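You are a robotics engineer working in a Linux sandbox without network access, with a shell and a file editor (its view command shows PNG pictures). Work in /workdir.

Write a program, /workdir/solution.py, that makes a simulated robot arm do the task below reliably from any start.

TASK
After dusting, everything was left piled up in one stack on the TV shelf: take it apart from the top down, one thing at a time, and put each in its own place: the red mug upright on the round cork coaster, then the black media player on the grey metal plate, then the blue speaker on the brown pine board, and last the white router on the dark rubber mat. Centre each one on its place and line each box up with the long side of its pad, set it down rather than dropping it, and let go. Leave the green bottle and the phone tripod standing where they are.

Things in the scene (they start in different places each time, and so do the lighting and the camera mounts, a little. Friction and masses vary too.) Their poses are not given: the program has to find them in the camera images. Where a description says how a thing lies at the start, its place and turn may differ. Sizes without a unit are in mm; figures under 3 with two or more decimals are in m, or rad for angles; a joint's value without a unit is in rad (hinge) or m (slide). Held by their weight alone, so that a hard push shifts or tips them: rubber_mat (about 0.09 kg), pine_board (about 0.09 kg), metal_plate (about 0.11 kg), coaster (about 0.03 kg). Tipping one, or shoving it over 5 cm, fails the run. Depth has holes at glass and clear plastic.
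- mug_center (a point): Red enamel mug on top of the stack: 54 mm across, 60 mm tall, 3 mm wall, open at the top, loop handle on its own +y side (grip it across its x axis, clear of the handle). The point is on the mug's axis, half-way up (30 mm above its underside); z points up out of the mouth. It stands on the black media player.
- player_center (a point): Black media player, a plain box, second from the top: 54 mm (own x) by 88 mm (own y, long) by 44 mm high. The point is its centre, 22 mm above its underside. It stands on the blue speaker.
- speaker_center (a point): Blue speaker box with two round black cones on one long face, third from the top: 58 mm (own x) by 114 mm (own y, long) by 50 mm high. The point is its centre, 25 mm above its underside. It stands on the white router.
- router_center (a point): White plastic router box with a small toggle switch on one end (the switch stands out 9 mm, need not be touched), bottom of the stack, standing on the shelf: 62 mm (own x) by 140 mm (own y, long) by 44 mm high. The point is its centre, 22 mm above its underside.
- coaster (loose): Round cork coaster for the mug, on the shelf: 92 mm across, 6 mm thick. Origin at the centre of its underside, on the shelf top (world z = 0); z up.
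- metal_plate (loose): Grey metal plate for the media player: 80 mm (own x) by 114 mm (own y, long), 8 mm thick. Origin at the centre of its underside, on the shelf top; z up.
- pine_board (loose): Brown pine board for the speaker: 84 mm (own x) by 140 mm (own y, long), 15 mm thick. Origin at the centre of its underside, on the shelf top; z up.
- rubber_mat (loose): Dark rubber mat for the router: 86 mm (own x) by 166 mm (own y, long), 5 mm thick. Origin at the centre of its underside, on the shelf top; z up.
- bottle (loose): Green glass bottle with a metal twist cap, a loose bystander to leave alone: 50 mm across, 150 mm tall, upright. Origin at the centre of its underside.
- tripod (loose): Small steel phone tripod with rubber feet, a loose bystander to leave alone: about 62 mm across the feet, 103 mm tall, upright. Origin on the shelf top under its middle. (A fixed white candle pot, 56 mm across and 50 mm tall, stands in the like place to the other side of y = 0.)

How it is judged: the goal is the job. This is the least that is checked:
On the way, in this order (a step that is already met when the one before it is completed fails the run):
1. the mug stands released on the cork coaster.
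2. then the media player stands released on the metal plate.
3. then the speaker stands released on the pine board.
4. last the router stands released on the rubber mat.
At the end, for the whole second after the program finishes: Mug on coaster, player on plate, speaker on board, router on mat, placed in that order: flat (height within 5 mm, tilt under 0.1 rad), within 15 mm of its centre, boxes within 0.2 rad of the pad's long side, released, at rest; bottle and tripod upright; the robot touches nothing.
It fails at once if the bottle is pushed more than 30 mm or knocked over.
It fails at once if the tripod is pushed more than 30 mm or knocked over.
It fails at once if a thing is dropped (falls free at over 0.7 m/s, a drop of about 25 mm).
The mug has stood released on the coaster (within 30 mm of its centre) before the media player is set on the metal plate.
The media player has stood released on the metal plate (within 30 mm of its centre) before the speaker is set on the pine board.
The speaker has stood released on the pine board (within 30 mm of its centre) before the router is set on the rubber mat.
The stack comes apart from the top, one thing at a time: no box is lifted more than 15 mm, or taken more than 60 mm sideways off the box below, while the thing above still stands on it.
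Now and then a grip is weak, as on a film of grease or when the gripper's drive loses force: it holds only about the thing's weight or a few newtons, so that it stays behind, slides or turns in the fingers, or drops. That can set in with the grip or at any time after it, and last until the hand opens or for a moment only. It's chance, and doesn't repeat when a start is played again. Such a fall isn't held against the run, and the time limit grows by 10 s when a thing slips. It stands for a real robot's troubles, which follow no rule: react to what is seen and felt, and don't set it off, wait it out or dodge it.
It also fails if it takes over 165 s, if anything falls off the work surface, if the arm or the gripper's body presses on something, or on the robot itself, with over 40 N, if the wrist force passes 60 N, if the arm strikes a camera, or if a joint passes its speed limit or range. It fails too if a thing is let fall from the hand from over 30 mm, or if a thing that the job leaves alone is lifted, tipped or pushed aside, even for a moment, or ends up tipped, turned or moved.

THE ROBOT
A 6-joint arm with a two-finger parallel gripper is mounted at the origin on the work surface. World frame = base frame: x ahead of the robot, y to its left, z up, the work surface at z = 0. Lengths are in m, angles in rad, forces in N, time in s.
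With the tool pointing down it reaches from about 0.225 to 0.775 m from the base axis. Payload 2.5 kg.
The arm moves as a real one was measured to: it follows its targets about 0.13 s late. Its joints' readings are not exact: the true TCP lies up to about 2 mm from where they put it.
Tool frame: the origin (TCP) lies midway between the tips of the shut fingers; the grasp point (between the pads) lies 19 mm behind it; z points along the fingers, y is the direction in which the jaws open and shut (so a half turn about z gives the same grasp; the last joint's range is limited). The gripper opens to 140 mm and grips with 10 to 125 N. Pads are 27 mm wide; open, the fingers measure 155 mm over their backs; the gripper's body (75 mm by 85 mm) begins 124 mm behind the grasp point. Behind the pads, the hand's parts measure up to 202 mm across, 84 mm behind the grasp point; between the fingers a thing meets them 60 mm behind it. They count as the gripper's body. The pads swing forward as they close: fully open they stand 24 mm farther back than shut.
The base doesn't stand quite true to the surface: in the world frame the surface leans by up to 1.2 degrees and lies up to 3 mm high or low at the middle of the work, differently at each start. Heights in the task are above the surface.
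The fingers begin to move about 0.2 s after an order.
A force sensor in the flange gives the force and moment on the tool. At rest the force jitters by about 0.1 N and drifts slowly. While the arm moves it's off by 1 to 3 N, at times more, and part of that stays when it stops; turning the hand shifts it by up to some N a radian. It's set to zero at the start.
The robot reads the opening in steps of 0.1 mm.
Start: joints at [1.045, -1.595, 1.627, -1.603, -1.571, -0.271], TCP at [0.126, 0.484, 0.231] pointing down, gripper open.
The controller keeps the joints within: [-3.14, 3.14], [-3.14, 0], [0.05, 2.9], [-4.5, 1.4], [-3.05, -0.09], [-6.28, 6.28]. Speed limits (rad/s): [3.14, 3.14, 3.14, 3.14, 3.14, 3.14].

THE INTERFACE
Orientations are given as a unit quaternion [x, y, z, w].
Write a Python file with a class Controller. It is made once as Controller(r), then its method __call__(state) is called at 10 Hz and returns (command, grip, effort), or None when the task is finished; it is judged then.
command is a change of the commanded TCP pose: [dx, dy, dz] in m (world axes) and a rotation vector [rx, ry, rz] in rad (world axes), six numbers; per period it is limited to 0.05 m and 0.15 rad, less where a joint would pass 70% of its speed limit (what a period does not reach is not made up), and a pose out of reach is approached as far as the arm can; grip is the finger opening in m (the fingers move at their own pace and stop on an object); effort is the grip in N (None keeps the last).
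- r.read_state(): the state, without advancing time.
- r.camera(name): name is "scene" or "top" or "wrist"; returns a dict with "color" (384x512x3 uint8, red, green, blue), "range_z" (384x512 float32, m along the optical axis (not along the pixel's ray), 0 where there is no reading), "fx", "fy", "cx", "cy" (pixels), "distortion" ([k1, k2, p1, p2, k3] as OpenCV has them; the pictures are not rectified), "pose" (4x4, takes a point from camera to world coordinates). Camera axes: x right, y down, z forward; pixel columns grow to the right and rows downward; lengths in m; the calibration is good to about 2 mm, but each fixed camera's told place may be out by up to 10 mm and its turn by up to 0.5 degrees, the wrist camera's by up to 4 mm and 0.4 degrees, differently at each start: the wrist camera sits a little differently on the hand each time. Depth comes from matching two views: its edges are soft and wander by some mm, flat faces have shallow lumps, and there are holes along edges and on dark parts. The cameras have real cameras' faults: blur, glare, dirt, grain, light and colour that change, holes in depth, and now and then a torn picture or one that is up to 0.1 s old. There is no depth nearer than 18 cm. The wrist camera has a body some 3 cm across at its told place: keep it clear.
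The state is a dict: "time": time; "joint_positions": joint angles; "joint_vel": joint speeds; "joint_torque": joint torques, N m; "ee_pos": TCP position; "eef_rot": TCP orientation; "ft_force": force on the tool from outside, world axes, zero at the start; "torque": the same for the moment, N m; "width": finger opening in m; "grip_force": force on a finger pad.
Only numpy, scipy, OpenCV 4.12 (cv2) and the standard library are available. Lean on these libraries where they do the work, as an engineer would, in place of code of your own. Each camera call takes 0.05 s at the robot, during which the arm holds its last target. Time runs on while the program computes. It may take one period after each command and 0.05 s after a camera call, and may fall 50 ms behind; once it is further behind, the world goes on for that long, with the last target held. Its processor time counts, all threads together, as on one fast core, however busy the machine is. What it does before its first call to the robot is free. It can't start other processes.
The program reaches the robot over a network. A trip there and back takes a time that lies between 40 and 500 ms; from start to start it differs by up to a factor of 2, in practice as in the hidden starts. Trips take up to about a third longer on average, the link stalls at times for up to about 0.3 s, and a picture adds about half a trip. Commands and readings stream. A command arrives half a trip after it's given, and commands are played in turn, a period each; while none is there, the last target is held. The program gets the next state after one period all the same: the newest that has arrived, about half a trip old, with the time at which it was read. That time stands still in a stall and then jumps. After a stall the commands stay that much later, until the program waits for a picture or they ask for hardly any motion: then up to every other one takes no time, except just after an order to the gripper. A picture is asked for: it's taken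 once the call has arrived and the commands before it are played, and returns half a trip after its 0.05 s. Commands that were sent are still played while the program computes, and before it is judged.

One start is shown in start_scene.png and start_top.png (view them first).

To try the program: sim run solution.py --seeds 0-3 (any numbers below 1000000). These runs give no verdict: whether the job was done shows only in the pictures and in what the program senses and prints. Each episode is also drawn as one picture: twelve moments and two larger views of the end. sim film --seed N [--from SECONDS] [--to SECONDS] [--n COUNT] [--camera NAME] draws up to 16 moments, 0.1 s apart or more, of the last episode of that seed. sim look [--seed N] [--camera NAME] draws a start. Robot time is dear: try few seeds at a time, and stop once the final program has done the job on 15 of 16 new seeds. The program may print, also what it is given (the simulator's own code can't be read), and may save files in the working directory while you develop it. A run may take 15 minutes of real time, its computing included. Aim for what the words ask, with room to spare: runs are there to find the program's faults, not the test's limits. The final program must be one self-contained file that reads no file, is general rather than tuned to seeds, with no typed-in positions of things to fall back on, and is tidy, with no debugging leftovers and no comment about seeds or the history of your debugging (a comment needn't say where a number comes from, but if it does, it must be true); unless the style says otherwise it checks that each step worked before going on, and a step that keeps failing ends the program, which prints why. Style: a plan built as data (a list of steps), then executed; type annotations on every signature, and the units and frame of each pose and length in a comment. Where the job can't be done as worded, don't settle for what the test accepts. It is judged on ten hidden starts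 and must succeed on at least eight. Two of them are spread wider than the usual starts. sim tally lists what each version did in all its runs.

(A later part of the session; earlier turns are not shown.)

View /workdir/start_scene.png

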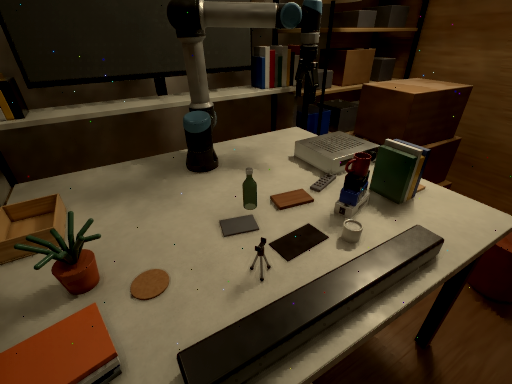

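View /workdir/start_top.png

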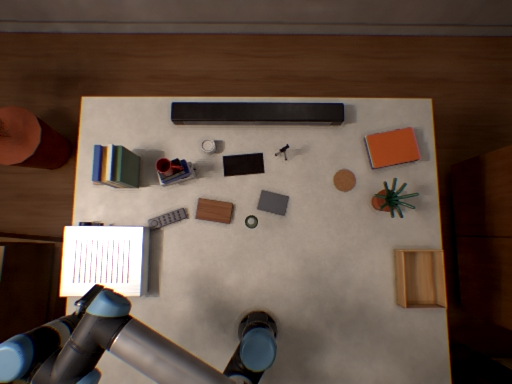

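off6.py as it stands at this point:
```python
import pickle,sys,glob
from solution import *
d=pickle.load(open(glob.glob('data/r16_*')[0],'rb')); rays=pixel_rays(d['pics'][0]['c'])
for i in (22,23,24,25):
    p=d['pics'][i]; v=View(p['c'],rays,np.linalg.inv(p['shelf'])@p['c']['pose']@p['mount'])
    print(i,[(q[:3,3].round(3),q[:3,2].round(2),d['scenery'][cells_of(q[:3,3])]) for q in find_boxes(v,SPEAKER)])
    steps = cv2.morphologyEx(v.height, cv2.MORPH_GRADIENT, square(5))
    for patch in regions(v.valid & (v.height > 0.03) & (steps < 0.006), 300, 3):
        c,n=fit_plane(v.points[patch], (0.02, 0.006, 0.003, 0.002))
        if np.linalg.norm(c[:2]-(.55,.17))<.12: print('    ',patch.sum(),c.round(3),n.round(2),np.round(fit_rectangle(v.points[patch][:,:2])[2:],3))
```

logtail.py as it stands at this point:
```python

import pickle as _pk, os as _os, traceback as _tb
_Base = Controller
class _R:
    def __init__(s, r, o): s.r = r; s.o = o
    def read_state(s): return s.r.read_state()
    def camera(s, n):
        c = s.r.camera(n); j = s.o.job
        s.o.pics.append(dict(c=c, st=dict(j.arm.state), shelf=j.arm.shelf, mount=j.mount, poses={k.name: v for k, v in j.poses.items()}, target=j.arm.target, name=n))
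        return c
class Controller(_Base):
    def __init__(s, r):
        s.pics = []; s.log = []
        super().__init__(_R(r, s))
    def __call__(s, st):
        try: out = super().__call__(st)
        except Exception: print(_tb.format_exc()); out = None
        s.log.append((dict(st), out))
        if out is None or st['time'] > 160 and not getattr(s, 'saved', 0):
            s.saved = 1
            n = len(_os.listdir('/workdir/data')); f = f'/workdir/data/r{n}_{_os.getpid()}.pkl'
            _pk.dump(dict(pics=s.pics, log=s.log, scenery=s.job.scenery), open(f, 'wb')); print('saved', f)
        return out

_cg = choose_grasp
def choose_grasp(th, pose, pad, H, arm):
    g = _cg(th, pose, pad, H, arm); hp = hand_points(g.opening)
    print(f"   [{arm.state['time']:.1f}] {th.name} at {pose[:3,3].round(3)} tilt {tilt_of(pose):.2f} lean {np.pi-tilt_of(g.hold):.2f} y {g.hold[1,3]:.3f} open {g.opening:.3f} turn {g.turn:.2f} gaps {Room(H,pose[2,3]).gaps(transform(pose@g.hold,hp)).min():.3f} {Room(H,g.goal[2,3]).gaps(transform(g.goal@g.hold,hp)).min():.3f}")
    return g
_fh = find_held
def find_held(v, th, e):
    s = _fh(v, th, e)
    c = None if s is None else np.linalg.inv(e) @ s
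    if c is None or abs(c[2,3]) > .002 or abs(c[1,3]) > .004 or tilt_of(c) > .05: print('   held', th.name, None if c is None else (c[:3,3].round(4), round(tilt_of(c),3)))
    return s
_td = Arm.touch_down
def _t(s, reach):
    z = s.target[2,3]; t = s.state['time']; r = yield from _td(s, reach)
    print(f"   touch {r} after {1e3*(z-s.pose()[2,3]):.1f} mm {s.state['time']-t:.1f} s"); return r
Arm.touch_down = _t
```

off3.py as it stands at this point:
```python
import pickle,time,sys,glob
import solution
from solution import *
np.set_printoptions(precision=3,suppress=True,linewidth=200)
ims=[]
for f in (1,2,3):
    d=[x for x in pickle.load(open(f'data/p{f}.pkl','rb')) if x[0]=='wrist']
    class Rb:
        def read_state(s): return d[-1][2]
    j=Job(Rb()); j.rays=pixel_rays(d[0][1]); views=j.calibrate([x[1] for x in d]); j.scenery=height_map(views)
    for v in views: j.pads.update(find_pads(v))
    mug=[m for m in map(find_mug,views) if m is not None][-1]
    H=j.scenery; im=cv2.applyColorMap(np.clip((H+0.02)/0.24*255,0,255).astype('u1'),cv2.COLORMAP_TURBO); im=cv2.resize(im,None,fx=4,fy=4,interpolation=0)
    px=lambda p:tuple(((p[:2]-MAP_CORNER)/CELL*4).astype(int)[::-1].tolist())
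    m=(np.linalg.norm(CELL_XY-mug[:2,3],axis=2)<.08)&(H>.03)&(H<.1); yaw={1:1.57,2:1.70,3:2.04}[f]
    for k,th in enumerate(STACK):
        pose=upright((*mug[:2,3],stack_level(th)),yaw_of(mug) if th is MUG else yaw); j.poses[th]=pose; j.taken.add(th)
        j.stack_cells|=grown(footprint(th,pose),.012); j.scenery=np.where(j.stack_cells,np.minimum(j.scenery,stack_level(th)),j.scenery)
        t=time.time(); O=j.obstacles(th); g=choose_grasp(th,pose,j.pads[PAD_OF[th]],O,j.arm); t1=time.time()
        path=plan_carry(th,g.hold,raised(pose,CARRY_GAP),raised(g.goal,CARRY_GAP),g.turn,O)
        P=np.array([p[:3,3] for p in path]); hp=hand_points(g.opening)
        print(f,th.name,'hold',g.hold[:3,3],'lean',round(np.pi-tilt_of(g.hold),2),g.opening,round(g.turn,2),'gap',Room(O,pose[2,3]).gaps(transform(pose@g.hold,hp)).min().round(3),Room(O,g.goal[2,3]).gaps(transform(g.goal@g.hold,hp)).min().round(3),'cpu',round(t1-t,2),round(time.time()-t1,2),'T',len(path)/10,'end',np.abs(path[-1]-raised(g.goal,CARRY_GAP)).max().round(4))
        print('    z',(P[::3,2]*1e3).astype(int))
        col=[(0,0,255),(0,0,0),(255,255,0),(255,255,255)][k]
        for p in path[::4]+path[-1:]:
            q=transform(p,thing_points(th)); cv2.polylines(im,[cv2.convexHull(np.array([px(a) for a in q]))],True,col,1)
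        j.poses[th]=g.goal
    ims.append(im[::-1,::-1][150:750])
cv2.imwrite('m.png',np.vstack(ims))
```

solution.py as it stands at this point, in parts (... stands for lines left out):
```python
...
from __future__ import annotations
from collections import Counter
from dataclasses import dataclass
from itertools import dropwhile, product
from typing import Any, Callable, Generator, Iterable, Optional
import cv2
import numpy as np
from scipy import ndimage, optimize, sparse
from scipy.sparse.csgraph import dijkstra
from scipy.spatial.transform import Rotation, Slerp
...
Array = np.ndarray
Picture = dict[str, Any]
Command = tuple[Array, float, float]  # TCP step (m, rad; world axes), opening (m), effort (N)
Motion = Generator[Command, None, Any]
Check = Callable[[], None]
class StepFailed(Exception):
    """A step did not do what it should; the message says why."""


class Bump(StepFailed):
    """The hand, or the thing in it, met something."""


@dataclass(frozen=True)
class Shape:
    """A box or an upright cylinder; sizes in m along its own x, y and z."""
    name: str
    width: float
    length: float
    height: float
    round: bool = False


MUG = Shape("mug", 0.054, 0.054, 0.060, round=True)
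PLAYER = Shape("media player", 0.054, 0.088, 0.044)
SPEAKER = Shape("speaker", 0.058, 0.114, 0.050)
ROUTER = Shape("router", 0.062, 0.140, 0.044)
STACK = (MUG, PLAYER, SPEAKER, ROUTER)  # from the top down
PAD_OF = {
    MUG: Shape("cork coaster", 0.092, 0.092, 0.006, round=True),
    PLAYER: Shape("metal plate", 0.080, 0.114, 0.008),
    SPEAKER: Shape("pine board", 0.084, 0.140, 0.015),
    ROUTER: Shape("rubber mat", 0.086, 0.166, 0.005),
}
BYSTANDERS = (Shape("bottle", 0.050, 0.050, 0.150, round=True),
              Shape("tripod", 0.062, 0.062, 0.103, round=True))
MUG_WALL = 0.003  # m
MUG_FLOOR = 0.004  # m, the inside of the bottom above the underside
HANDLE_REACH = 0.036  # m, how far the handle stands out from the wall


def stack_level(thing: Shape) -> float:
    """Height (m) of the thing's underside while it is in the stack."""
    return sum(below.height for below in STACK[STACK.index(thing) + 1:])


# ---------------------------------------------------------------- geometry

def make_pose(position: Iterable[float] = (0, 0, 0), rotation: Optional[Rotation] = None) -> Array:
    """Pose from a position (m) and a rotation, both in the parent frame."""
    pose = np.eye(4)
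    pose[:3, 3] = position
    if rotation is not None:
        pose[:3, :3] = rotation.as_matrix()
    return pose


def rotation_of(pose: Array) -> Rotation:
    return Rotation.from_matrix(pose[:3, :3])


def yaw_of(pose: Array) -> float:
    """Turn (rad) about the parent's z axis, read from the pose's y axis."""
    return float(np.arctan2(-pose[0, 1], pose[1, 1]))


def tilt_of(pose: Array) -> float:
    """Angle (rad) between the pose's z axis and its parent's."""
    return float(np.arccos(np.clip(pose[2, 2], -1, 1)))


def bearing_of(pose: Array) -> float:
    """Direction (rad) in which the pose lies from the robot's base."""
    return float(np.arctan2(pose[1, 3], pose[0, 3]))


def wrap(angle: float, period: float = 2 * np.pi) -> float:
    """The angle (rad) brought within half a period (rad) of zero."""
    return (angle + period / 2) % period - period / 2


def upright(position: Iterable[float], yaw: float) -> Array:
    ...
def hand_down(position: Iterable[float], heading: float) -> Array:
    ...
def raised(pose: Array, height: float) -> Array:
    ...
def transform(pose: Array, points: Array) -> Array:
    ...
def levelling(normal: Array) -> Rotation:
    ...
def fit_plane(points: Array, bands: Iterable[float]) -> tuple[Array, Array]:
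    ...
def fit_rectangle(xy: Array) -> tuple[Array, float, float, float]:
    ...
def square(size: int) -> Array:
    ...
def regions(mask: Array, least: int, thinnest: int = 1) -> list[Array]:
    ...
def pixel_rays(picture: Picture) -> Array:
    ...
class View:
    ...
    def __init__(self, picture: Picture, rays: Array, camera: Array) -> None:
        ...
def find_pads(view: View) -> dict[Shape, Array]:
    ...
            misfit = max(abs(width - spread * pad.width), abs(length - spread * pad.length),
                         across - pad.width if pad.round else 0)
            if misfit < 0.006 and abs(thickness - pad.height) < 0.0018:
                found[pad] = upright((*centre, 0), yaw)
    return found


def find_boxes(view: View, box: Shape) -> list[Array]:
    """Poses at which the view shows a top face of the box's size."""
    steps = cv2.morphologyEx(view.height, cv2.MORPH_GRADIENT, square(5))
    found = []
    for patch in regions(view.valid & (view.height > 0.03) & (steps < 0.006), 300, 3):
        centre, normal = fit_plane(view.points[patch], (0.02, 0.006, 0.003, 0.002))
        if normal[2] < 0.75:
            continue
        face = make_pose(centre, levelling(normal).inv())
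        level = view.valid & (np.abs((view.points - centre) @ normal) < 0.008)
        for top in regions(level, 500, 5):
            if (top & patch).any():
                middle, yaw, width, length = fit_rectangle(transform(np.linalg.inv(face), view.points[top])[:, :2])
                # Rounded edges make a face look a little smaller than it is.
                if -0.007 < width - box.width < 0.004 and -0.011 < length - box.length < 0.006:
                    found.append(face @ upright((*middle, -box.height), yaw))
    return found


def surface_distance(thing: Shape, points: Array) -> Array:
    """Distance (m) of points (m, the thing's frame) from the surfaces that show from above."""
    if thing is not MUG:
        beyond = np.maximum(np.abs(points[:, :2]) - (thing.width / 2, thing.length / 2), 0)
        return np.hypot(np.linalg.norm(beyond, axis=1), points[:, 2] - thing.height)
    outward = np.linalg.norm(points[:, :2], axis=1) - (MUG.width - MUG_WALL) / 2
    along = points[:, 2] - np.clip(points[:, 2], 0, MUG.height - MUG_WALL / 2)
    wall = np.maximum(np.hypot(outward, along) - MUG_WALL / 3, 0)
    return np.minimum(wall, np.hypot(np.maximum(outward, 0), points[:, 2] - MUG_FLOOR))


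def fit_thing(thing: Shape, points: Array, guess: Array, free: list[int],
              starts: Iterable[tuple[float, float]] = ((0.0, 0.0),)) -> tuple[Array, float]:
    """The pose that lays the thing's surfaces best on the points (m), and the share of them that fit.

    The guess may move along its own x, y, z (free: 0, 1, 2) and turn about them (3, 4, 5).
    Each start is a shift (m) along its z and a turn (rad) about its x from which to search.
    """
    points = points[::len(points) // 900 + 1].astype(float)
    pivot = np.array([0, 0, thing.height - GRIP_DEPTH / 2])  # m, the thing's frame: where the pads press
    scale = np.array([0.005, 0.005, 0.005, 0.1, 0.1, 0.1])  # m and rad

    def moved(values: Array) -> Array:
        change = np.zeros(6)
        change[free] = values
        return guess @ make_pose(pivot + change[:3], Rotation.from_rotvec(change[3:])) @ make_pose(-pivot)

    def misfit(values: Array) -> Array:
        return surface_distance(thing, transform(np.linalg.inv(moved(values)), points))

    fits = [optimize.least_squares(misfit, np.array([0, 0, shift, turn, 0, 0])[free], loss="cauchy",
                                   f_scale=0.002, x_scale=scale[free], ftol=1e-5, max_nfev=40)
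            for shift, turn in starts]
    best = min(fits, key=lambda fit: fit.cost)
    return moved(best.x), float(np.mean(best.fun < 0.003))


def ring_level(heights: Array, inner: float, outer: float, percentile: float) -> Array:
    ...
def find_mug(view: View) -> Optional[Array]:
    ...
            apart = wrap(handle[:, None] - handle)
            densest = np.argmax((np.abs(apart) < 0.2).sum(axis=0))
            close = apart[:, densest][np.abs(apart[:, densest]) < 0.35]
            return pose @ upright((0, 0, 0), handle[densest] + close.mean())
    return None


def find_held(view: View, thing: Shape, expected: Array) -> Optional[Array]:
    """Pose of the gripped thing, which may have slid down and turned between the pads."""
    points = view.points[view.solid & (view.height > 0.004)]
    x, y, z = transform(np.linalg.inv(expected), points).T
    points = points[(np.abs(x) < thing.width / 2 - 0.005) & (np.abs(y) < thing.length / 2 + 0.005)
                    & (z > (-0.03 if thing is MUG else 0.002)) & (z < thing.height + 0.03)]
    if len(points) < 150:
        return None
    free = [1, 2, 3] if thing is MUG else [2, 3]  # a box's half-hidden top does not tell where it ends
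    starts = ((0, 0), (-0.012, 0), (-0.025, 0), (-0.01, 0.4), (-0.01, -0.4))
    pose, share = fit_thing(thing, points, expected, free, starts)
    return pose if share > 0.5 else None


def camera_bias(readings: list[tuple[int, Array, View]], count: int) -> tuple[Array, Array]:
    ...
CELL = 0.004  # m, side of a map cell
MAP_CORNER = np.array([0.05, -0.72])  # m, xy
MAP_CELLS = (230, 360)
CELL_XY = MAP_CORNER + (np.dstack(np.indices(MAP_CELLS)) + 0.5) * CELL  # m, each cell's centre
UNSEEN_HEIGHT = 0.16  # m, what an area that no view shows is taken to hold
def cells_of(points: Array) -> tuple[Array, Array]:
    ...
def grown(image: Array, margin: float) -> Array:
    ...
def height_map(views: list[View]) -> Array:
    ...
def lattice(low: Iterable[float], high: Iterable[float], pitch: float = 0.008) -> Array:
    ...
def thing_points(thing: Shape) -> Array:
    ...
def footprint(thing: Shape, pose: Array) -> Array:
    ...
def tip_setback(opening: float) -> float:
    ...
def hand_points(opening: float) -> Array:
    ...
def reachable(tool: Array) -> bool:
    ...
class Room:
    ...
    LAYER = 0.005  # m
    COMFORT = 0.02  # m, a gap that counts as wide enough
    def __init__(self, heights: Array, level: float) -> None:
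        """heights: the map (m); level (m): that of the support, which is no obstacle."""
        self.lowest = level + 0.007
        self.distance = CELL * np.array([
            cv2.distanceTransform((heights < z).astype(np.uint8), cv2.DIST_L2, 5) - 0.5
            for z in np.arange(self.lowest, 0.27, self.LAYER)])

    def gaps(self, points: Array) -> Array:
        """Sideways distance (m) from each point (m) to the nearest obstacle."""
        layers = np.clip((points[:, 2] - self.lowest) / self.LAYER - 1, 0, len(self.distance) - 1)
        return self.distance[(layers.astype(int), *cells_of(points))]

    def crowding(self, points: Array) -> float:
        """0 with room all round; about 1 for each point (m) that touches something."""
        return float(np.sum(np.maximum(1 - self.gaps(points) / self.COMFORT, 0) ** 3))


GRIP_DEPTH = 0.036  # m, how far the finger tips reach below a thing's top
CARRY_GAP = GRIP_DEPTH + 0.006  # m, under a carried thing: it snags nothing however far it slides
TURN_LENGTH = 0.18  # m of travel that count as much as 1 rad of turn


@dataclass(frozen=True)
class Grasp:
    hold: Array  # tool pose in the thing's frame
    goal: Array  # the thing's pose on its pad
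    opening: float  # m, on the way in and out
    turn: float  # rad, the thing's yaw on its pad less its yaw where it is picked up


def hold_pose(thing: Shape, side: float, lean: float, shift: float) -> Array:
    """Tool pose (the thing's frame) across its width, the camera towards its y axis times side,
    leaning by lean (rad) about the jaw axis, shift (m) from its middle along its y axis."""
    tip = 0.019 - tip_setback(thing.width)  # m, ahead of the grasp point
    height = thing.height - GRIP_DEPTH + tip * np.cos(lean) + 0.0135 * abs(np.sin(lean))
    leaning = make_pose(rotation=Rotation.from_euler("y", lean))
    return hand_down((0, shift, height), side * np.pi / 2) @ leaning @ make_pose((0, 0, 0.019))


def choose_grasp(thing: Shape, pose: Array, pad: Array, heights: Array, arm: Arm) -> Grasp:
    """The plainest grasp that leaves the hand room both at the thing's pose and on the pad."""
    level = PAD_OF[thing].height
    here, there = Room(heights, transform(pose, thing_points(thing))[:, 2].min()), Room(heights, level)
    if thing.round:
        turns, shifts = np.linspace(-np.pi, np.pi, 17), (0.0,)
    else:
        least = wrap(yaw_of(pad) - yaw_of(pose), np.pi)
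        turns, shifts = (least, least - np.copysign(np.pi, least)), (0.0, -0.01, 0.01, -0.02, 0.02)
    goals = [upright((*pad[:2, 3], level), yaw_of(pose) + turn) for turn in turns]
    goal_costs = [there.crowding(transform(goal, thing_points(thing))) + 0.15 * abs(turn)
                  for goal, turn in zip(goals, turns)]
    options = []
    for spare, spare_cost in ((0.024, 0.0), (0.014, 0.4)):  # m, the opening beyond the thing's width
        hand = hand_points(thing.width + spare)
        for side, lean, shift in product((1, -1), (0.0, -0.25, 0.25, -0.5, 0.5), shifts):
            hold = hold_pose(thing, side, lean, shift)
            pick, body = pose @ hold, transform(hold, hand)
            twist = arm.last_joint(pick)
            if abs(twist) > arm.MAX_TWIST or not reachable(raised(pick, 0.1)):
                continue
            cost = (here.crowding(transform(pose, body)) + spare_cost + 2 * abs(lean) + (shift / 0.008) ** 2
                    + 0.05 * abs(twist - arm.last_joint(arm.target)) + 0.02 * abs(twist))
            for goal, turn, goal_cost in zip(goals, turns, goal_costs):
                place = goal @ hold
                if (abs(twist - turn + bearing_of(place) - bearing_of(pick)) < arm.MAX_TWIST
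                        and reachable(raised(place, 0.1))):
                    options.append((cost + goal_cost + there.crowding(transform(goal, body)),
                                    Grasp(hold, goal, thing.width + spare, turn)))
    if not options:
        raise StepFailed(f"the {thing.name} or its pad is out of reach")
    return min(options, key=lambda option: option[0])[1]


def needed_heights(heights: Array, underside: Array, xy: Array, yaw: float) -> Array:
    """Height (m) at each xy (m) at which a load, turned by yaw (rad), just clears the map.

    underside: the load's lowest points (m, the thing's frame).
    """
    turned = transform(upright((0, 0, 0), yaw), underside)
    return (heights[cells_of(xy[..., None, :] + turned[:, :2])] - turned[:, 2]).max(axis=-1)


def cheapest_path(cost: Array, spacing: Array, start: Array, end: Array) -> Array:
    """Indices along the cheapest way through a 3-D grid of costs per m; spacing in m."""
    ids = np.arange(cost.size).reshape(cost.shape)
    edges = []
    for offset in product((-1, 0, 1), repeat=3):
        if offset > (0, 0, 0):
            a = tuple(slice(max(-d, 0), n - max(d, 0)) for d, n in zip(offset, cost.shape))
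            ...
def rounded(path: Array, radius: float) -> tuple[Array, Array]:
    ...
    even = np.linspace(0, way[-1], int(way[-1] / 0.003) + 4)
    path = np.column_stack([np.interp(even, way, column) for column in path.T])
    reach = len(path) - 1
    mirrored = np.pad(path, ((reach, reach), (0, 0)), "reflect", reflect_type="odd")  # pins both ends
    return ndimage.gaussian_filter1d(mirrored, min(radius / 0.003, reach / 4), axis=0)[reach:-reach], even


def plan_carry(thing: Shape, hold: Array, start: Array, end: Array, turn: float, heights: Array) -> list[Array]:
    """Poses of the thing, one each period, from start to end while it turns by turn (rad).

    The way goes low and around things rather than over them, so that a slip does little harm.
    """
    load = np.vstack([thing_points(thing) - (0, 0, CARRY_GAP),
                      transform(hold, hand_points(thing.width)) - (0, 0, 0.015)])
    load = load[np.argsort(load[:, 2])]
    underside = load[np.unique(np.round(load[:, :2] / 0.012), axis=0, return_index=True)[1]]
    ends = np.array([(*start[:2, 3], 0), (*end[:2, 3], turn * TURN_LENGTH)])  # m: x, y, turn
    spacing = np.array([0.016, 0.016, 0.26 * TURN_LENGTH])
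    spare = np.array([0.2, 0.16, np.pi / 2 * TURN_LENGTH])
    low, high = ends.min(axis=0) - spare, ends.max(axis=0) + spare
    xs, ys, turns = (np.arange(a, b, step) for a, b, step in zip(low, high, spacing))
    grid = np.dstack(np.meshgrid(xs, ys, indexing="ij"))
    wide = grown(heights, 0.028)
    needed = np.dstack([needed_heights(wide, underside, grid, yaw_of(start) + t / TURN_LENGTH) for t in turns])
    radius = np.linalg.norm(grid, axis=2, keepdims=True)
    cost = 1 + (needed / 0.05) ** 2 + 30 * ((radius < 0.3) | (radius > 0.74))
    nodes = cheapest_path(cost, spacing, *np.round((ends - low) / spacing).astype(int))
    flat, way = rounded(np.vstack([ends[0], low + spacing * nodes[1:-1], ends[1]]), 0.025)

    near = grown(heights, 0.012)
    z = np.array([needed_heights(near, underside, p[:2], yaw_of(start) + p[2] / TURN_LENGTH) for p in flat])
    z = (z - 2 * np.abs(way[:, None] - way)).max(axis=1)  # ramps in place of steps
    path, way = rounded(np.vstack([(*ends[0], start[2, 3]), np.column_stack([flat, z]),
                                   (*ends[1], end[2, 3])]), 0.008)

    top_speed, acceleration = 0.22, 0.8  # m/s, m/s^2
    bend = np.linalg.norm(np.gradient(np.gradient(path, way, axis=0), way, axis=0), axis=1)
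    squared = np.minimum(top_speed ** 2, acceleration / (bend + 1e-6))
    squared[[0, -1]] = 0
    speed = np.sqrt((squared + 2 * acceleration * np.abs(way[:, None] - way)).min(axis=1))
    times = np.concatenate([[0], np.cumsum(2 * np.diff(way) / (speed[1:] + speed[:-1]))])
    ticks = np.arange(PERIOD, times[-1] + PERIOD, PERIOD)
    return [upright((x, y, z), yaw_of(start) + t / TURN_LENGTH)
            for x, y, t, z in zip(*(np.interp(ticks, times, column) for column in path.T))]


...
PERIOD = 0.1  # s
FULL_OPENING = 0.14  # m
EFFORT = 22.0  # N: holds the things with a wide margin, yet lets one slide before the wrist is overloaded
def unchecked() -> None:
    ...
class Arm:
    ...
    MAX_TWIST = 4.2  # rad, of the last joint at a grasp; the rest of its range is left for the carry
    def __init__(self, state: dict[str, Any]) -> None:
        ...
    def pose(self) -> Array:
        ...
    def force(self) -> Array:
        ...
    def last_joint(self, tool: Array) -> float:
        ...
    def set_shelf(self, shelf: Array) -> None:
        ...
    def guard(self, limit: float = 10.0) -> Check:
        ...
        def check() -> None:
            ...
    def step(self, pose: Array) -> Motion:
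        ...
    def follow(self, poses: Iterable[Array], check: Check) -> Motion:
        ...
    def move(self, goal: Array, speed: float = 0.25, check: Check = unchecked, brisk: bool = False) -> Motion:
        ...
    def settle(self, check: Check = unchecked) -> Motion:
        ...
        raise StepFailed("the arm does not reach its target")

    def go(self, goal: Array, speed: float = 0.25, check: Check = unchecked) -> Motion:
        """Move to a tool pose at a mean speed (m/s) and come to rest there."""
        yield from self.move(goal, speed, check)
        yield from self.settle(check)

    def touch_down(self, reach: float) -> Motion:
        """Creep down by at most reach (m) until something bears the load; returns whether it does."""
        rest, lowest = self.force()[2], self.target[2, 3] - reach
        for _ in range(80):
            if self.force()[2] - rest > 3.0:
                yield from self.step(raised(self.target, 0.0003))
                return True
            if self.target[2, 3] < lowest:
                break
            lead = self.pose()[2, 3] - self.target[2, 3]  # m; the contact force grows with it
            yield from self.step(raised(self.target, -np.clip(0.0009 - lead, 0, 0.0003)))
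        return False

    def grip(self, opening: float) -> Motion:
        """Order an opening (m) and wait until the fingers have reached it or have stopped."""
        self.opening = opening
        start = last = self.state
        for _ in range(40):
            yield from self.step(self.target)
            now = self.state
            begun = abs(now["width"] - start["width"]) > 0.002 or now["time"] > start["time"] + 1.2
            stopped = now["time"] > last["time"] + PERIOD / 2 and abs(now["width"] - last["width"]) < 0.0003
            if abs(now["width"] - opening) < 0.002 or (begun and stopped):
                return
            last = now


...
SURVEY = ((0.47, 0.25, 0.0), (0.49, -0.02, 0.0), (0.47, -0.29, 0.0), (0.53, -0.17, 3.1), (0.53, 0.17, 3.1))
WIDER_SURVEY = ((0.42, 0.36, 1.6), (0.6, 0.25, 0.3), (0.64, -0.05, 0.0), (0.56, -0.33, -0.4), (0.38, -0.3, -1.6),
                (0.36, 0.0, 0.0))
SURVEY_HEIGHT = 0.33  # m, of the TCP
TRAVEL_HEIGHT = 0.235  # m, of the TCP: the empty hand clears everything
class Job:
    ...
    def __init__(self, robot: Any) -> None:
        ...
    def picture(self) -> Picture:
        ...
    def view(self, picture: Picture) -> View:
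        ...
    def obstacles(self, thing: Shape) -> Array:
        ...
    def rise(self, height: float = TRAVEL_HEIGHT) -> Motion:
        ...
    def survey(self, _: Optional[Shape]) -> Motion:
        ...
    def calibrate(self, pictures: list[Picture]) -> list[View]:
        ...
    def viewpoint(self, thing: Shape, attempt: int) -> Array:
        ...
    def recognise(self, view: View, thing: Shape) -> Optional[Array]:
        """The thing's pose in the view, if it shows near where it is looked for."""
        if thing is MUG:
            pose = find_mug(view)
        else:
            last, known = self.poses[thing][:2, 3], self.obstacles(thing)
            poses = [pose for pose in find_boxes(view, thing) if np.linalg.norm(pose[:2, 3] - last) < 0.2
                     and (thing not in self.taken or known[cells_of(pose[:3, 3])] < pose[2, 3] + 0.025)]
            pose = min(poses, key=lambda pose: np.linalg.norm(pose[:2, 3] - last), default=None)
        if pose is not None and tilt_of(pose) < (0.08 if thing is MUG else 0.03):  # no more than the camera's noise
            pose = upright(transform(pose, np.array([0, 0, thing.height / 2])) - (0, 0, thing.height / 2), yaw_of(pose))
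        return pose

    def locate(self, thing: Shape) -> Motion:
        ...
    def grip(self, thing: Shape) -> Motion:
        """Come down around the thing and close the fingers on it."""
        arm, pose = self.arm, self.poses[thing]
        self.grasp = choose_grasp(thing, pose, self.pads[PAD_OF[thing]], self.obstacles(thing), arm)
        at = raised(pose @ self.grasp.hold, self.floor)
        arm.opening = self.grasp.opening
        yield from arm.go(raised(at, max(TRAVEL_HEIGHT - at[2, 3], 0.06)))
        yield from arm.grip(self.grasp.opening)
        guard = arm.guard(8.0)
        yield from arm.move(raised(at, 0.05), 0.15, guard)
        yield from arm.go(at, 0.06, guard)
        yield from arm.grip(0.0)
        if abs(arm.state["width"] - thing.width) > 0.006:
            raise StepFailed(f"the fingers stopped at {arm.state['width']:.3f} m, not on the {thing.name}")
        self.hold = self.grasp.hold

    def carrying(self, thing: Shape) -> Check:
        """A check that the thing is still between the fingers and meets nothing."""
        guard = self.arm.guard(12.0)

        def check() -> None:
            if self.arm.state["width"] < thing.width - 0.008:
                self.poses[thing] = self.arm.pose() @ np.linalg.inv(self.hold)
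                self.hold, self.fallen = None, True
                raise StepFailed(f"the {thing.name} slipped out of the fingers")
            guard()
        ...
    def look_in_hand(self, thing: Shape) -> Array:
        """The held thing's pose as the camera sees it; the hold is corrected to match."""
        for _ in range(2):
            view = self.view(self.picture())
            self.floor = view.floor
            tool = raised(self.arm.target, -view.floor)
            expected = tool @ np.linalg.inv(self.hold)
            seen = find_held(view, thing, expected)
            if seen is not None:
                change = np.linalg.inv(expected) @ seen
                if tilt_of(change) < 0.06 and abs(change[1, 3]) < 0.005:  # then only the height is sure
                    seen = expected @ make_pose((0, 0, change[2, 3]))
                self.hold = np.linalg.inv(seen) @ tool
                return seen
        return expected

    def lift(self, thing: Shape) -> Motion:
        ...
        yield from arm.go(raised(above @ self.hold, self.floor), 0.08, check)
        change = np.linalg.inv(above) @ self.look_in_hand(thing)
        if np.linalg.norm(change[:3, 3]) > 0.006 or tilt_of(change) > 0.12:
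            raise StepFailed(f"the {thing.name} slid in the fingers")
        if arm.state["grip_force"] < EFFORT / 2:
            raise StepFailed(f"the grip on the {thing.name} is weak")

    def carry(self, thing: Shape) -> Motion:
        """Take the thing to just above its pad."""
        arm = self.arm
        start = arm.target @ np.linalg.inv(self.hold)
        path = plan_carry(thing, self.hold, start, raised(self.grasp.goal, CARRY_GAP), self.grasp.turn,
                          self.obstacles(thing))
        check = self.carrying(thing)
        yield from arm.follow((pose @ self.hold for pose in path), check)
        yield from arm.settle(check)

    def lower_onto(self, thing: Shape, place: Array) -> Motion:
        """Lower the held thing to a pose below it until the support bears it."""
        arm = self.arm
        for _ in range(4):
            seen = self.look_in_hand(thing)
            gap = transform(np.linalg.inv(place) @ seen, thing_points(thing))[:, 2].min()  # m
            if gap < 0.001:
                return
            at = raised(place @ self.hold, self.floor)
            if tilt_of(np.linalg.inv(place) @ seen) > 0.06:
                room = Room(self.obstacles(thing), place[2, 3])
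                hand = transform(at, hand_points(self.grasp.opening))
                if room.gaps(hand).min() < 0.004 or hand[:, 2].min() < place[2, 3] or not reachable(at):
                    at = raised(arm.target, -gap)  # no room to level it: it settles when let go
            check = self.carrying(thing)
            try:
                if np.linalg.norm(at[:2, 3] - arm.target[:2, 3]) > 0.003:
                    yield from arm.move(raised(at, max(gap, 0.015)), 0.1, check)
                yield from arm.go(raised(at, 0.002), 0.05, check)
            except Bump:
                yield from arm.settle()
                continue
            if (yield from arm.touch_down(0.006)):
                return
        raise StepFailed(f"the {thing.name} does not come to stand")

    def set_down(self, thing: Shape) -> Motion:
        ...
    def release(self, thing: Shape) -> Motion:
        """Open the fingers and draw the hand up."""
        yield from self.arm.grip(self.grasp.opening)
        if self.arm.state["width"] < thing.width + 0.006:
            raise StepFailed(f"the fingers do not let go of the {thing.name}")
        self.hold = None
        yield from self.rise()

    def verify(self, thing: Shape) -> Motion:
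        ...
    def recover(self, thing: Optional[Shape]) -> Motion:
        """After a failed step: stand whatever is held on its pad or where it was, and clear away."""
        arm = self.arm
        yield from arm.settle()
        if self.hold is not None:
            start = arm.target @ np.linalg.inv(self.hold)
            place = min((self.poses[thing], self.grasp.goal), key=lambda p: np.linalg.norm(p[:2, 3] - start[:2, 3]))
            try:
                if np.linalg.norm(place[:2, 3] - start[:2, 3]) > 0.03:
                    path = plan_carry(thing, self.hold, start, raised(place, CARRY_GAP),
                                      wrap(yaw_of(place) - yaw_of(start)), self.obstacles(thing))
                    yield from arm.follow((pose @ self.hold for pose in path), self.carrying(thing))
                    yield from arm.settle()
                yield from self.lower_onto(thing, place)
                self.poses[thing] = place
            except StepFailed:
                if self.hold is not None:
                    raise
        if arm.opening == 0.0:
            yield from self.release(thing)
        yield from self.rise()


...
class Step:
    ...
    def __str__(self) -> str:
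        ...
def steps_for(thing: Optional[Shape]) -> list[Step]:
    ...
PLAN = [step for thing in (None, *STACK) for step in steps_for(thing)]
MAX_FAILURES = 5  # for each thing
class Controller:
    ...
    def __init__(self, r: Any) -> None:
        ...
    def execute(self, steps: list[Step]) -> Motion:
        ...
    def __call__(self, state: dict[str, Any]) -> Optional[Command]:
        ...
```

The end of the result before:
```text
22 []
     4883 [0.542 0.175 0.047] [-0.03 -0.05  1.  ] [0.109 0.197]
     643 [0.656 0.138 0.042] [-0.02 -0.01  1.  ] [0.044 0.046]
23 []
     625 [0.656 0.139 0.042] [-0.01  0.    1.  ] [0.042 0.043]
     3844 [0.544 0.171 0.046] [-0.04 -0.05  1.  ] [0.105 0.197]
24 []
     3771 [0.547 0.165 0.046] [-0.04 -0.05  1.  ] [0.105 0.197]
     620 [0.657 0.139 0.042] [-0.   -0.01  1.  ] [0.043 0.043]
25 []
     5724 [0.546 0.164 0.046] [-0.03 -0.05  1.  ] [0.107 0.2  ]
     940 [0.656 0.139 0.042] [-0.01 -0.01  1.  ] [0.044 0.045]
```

```bash
cd /workdir; python3 - <<'E'
s=open('solution.py').read()
def rep(a,b,n=1):
    global s
    assert s.count(a)==n,(a,s.count(a))
    s=s.replace(a,b)
def cut(a,b,new):
    global s
    i=s.index(a); j=s.index(b,i); s=s[:i]+new+s[j:]
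cut('def find_boxes','def surface_distance','''def find_boxes(view: View, box: Shape, step: float) -> list[Array]:
    """Poses at which the view shows a top face of the box's size; faces part at a step (m) in height."""
    steps = cv2.morphologyEx(view.height, cv2.MORPH_GRADIENT, square(5))
    smooth = np.dstack([view.points[..., :2], view.height])
    found = []
    for patch in regions(view.valid & (view.height > 0.03) & (steps < step), 300, 3):
        centre, normal = fit_plane(view.points[patch], (0.02, 0.006, 0.003, 0.002))
        if normal[2] < 0.75:
            continue
        face = make_pose(centre, levelling(normal).inv())
        for top in regions(view.valid & (np.abs((smooth - centre) @ normal) < step), 500, 5):
            if (top & patch).any():
                middle, yaw, width, length = fit_rectangle(transform(np.linalg.inv(face), view.points[top])[:, :2])
                # Rounded edges make a face look a little smaller than it is.
                if -0.008 < width - box.width < 0.004 and -0.011 < length - box.length < 0.006:
                    found.append(face @ upright((*middle, -box.height), yaw))
    return found


''')
cut('''            poses = [pose for pose in find_boxes''','''            pose = min(poses''','''            for step in (0.007, 0.003):  # the finer one parts boxes that touch
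                poses = [pose for pose in find_boxes(view, thing, step) if np.linalg.norm(pose[:2, 3] - last) < 0.2
                         and (thing not in self.taken or known[cells_of(pose[:3, 3])] < pose[2, 3] + 0.025)]
                if poses:
                    break
''')
# fits in the plane of the pads
rep('''guess: Array, free: list[int],
''','''guess: Array, free: list[int], facing: float = 0.0,
''')
rep('''    The guess may move along its own x, y, z (free: 0, 1, 2) and turn about them (3, 4, 5).
    Each start is a shift (m) along its z and a turn (rad) about its x from which to search.
''','''    The guess may move along x, y, z (free: 0, 1, 2) and turn about them (3, 4, 5), these being its own
    axes turned by facing (rad).  Each start is a shift (m) along z and a turn (rad) about x to search from.
''')
rep('''    pivot = np.array([0, 0, thing.height - GRIP_DEPTH / 2])  # m, the thing's frame: where the pads press
''','''    pivot = upright((0, 0, thing.height - GRIP_DEPTH / 2), facing)  # the thing's frame: where the pads press
''')
rep('''guess @ make_pose(pivot + change[:3], Rotation.from_rotvec(change[3:])) @ make_pose(-pivot)''','''guess @ pivot @ make_pose(change[:3], Rotation.from_rotvec(change[3:])) @ np.linalg.inv(pivot)''')
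cut('def find_held','    if len(points) < 150','''def find_held(view: View, thing: Shape, expected: Array, facing: float) -> Optional[Array]:
    """Pose of the thing, gripped along facing (rad, its own frame); it may have slid down and turned."""
    points = view.points[view.solid & (view.height > 0.004)]
    x, y, z = transform(np.linalg.inv(expected @ upright((0, 0, 0), facing)), points).T
    points = points[(np.abs(x) < thing.span(facing) / 2 - 0.005)
                    & (np.abs(y) < thing.span(facing + np.pi / 2) / 2 + 0.005)
                    & (z > (-0.03 if thing is MUG else 0.002)) & (z < thing.height + 0.03)]
''')
rep("expected, free, starts)","expected, free, facing, starts)")
rep('''    round: bool = False

''','''    round: bool = False

    def span(self, facing: float) -> float:
        """Its size (m) along the direction facing (rad) from its x axis."""
        if self.round:
            return self.width
        return self.width * abs(np.cos(facing)) + self.length * abs(np.sin(facing))

''')
cut('''@dataclass(frozen=True)
class Grasp''','def needed_heights','''@dataclass(frozen=True)
class Grasp:
    hold: Array  # tool pose in the thing's frame
    facing: float  # rad, the jaws' direction from the thing's x axis
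    opening: float  # m, on the way in and out
    goal: Array  # the thing's pose on its pad
    turn: float  # rad, the thing's yaw on its pad less its yaw where it is picked up
    blocked: float  # m, how far above the grip the hand may first touch something on its way down


def hold_pose(thing: Shape, facing: float, lean: float, shift: float) -> Array:
    """Tool pose (the thing's frame) with the jaws along facing (rad), leaning by lean (rad)
    about the jaws' axis, and shift (m) from the thing's middle along the pads."""
    tip = 0.019 - tip_setback(thing.span(facing))  # m, ahead of the grasp point
    height = thing.height - GRIP_DEPTH + tip * np.cos(lean) + 0.0135 * abs(np.sin(lean))
    return (hand_down((0, 0, height), facing + np.pi / 2) @ make_pose((shift, 0, 0), Rotation.from_euler("y", lean))
            @ make_pose((0, 0, 0.019)))


def choose_grasp(thing: Shape, pose: Array, pad: Array, heights: Array, arm: Arm) -> Grasp:
    """The plainest grasp that leaves the hand room both at the thing's pose and on the pad."""
    level = PAD_OF[thing].height
    here, there = Room(heights, transform(pose, thing_points(thing))[:, 2].min()), Room(heights, level)
    # Each choice comes with its cost, on the scale of Room.crowding.
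    spares = {0.024: 0.0, 0.014: 0.4}  # m, the opening beyond the thing's size
    if thing.round:
        facings, shifts = {0.0: 0.0, -0.5: 1.5, 0.5: 1.5}, (0.0,)
        turns = np.linspace(-np.pi, np.pi, 13)
    else:
        facings, shifts = {0.0: 0.0, np.pi / 2: 8.0}, (0.0, -0.01, 0.01, -0.02, 0.02)
        least = wrap(yaw_of(pad) - yaw_of(pose), np.pi)
        turns = (least, least - np.copysign(np.pi, least))
    goals = [upright((*pad[:2, 3], level), yaw_of(pose) + turn) for turn in turns]
    goal_costs = [there.crowding(transform(goal, thing_points(thing))) + 0.15 * abs(turn)
                  for goal, turn in zip(goals, turns)]
    twist_now, best, best_cost = arm.last_joint(arm.target), None, np.inf
    for facing, spare in product(facings, spares):
        opening = thing.span(facing) + spare
        if opening > FULL_OPENING:
            continue
        hand = hand_points(opening)
        for flip, lean, shift in product((0, np.pi), (0.0, -0.25, 0.25, -0.5, 0.5), shifts):
            hold = hold_pose(thing, facing + flip, lean, shift)
            pick, body = pose @ hold, transform(hold, hand)
            twist, around = arm.last_joint(pick), transform(pose, body)
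            if abs(twist) > arm.MAX_TWIST or around[:, 2].min() < 0.002 or not reachable(raised(pick, 0.1)):
                continue
            pick_cost = (here.crowding(around) + facings[facing] + spares[spare] + (shift / 0.008) ** 2
                         + abs(lean) + np.pi - tilt_of(pick) + 0.05 * abs(twist - twist_now) + 0.02 * abs(twist))
            for goal, turn, goal_cost in zip(goals, turns, goal_costs):
                place = goal @ hold
                if (pick_cost + goal_cost < best_cost and reachable(raised(place, 0.1))
                        and abs(twist - turn + bearing_of(place) - bearing_of(pick)) < arm.MAX_TWIST):
                    cost = pick_cost + goal_cost + there.crowding(transform(goal, body))
                    if cost < best_cost:
                        best, best_cost = Grasp(hold, facing, opening, goal, turn, here.overlap(around)), cost
    if best is None:
        raise StepFailed(f"the {thing.name} or its pad is out of reach")
    return best


''')
rep('''        self.lowest = level + 0.007
''','''        self.heights, self.lowest = heights, level + 0.007
''')
rep('''    def crowding(self''','''    def overlap(self, points: Array) -> float:
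        """How far (m) the points (m) must rise to be above the obstacles; 0 if they are."""
        below = self.heights[cells_of(points)]
        return float(np.max((below - points[:, 2])[below > self.lowest], initial=0))

    def crowding(self''')
rep('''def plan_carry(thing: Shape, hold: Array, start: Array, end: Array, turn: float, heights: Array) -> list[Array]:
    """Poses of the thing, one each period, from start to end while it turns by turn (rad).

''','''def plan_carry(thing: Shape, hand: Array, start: Array, end: Array, turn: float, heights: Array) -> list[Array]:
    """Poses of the thing, one each period, from start to end while it turns by turn (rad).

    hand: points (m, the thing's frame) that outline the hand that holds it.
''')
rep('''    load = np.vstack([thing_points(thing) - (0, 0, CARRY_GAP),
                      transform(hold, hand_points(thing.width)) - (0, 0, 0.015)])
''','''    load = np.vstack([thing_points(thing) - (0, 0, CARRY_GAP), hand - (0, 0, 0.015)])
''')
cut('    wide = grown(heights, 0.028)','    nodes = cheapest','''    radius = np.linalg.norm(grid, axis=2, keepdims=True)
    cost = 1.0 + 30 * ((radius < 0.3) | (radius > 0.74))
    for margin, weight in ((0.028, 1.0), (0.06, 0.25)):  # m; a wide berth where there is room for one
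        wide = grown(heights, margin)
        needed = np.dstack([needed_heights(wide, underside, grid, yaw_of(start) + t / TURN_LENGTH) for t in turns])
        cost = cost + weight * (needed / 0.05) ** 2
''')
cut('    def touch_down','    def grip(self, opening','''    def creep_down(self, reach: float, pace: float, force: float) -> Motion:
        """Go down by reach (m) at pace (m a period) unless a force (N) is met; returns whether it was."""
        rest, lowest = self.force()[2], self.target[2, 3] - reach
        for _ in range(int(3 * reach / pace) + 20):
            if self.force()[2] - rest > force:
                yield from self.step(raised(self.target, pace))
                return True
            left = self.target[2, 3] - lowest
            if left < 1e-6:
                break
            lead = self.pose()[2, 3] - self.target[2, 3]  # m; a contact's force grows with it, so it is kept small
            yield from self.step(raised(self.target, -np.clip(3 * pace - lead, 0, min(pace, left))))
        return False

''')
rep("arm.touch_down(0.006)","arm.creep_down(0.006, 0.0003, 3.0)")
cut('        at = raised(pose @ self.grasp.hold','        self.hold = self.grasp.hold','''        at = raised(pose @ self.grasp.hold, self.floor)
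        near = make_pose(0.05 * pose[:3, 2]) @ at
        arm.opening = self.grasp.opening
        yield from arm.go(raised(near, max(TRAVEL_HEIGHT - near[2, 3], 0.01)))
        yield from arm.grip(self.grasp.opening)
        guard = arm.guard(8.0)
        if self.grasp.blocked:
            slow = self.grasp.blocked + 0.005  # m
            yield from arm.go(raised(at, slow), 0.1, guard)
            if (yield from arm.creep_down(slow, 0.00045, 4.0)):
                raise Bump(f"there is no room for the hand beside the {thing.name}")
        else:
            yield from arm.move(near, 0.15, guard)
        yield from arm.go(at, 0.06, guard)
        yield from arm.grip(0.0)
        if abs(arm.state["width"] - thing.span(self.grasp.facing)) > 0.006:
            raise StepFailed(f"the fingers stopped at {arm.state['width']:.3f} m, not on the {thing.name}")
''')
rep('''< thing.width - 0.008:''','''< thing.span(self.grasp.facing) - 0.008:''')
rep('''< thing.width + 0.006:''','''< self.grasp.opening - 0.006:''')
rep("find_held(view, thing, expected)","find_held(view, thing, expected, self.grasp.facing)")
rep("abs(change[1, 3]) < 0.005","np.linalg.norm(change[:2, 3]) < 0.005")
cut('    def carry(self','    def lower_onto','''    def carry_over(self, thing: Shape, place: Array, turn: float) -> Motion:
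        """Take the held thing to just above a pose, turning it by turn (rad) on the way."""
        arm = self.arm
        hand = transform(self.hold, hand_points(thing.span(self.grasp.facing)))
        path = plan_carry(thing, hand, arm.target @ np.linalg.inv(self.hold), raised(place, CARRY_GAP), turn,
                          self.obstacles(thing))
        check = self.carrying(thing)
        yield from arm.follow([pose @ self.hold for pose in path], check)
        yield from arm.settle(check)

    def carry(self, thing: Shape) -> Motion:
        """Take the thing to just above its pad."""
        yield from self.carry_over(thing, self.grasp.goal, self.grasp.turn)

''')
cut('''                    path = plan_carry(thing, self.hold, start''','''                yield from self.lower_onto(thing, place)''','''                    yield from self.carry_over(thing, place, wrap(yaw_of(place) - yaw_of(start)))
''')
open('solution.py','w').write(s)
t=open('logtail.py').read()
t=t.replace("def find_held(v, th, e):\n    s = _fh(v, th, e)","def find_held(v, th, e, f):\n    s = _fh(v, th, e, f)").replace("touch_down","creep_down").replace("(s, reach)","(s, *a)").replace("turn {g.turn:.2f}","facing {g.facing:.1f} blocked {g.blocked:.3f} turn {g.turn:.2f}").replace('''print(f"   touch {r}''','''print(f"   {'touch' if a[1]<.0004 else 'creep'} {r}''')
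open('logtail.py','w').write(t)
E
cat > off6.py <<'E'
import pickle,sys,glob,time
from solution import *
# regression: every open-hand view after the survey, coarse vs fine
n=0
for f in sorted(glob.glob('data/r*')):
  d=pickle.load(open(f,'rb')); rays=pixel_rays(d['pics'][0]['c'])
  for i,p in enumerate(d['pics']):
    if i<7 or p['st']['width']<.13: continue
    v=View(p['c'],rays,np.linalg.inv(p['shelf'])@p['c']['pose']@p['mount'])
    cam=transform(p['target'],np.array([.06,0,0]))
    for b in STACK[1:]:
        q=p['poses'][b.name]
        if np.linalg.norm(q[:2,3]-cam[:2])<.005 and abs(max(q[2,3]+b.height+.08,.235)-cam[2])<.1:
            r=[[x[:3,3].round(4) for x in find_boxes(v,b,st) if np.linalg.norm(x[:2,3]-cam[:2])<.15] for st in (.007,.003)]
            if r[0] or r[1]:
                n+=1
                if len(r[0])!=1 or len(r[1])!=1 or np.linalg.norm(r[0][0]-r[1][0])>.0015: print(f,i,b.name,r)
print(n)
E
python3 off6.py; sed -i 's/plan_carry(th,g.hold,/plan_carry(th,transform(g.hold,hand_points(th.span(g.facing))),/; s/g.opening,round(g.turn/g.opening,g.facing,g.blocked,round(g.turn/' off3.py; python3 off3.py | grep -v "  z"
```

```text
data/r16_27283.pkl 22 speaker [[], [array([ 5.385e-01,  2.281e-01, -1.000e-04])]]
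data/r16_27283.pkl 23 speaker [[], [array([ 5.393e-01,  2.278e-01, -2.000e-04])]]
data/r16_27283.pkl 24 speaker [[], [array([ 5.401e-01,  2.277e-01, -2.000e-04])]]
data/r16_27283.pkl 25 speaker [[], [array([ 5.393e-01,  2.280e-01, -2.000e-04])]]
data/r16_27283.pkl 26 speaker [[], [array([ 5.388e-01,  2.278e-01, -2.000e-04])]]
data/r16_27283.pkl 27 speaker [[], [array([ 5.400e-01,  2.278e-01, -3.000e-04])]]
data/r16_27283.pkl 28 speaker [[], [array([ 5.396e-01,  2.281e-01, -2.000e-04])]]
data/r16_27283.pkl 29 speaker [[], [array([ 5.391e-01,  2.276e-01, -3.000e-04])]]
data/r16_27283.pkl 30 speaker [[], [array([ 5.405e-01,  2.279e-01, -2.000e-04])]]
85
1 mug hold [ 0.    -0.     0.022] lean 0.0 0.078 0.0 0.0 0.0 gap 0.27 0.026 cpu 0.13 0.25 T 2.5 end 0.0
1 media player hold [ 0.    -0.     0.006] lean 0.0 0.078 0.0 0.0 -1.49 gap 0.112 0.118 cpu 0.14 0.39 T 3.7 end 0.0
1 speaker hold [-0.     0.     0.011] lean 0.0 0.082 0.0 0.0 1.38 gap 0.113 0.094 cpu 0.14 0.27 T 2.2 end 0.0
1 router hold [-0.     0.     0.005] lean 0.0 0.086 0.0 0.0 1.3 gap 0.018 0.034 cpu 0.12 0.28 T 1.8 end 0.0
2 mug hold [-0.     0.     0.022] lean 0.0 0.078 0.0 0.0 0.0 gap 0.026 0.018 cpu 0.11 0.22 T 2.1 end 0.0
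2 media player hold [-0. -0.  0.] lean 0.0 0.11199999999999999 1.5707963267948966 0.0 -1.46 gap 0.034 0.024 cpu 0.12 0.41 T 4.5 end 0.0
2 speaker hold [-0.    -0.    -0.001] lean 0.0 0.128 1.5707963267948966 0.0 1.45 gap 0.032 0.018 cpu 0.14 0.49 T 5.7 end 0.0
2 router hold [-0.    -0.011  0.011] lean 0.5 0.076 0.0 0.0 1.27 gap 0.002 0.052 cpu 0.12 0.54 T 3.8 end 0.0
3 mug hold [ 0.    -0.     0.022] lean 0.0 0.078 0.0 0.0 0.0 gap 0.244 0.027 cpu 0.1 0.18 T 1.8 end 0.0
3 media player hold [-0.     0.     0.006] lean 0.0 0.078 0.0 0.0 1.26 gap 0.147 0.115 cpu 0.12 0.4 T 4.8 end 0.0
3 speaker hold [-0.     0.     0.011] lean 0.0 0.082 0.0 0.0 1.3 gap 0.088 0.07 cpu 0.14 0.31 T 2.3 end 0.0
3 router hold [-0.     0.     0.005] lean 0.0 0.086 0.0 0.0 1.02 gap 0.037 0.08 cpu 0.12 0.38 T 3.2 end 0.0
```

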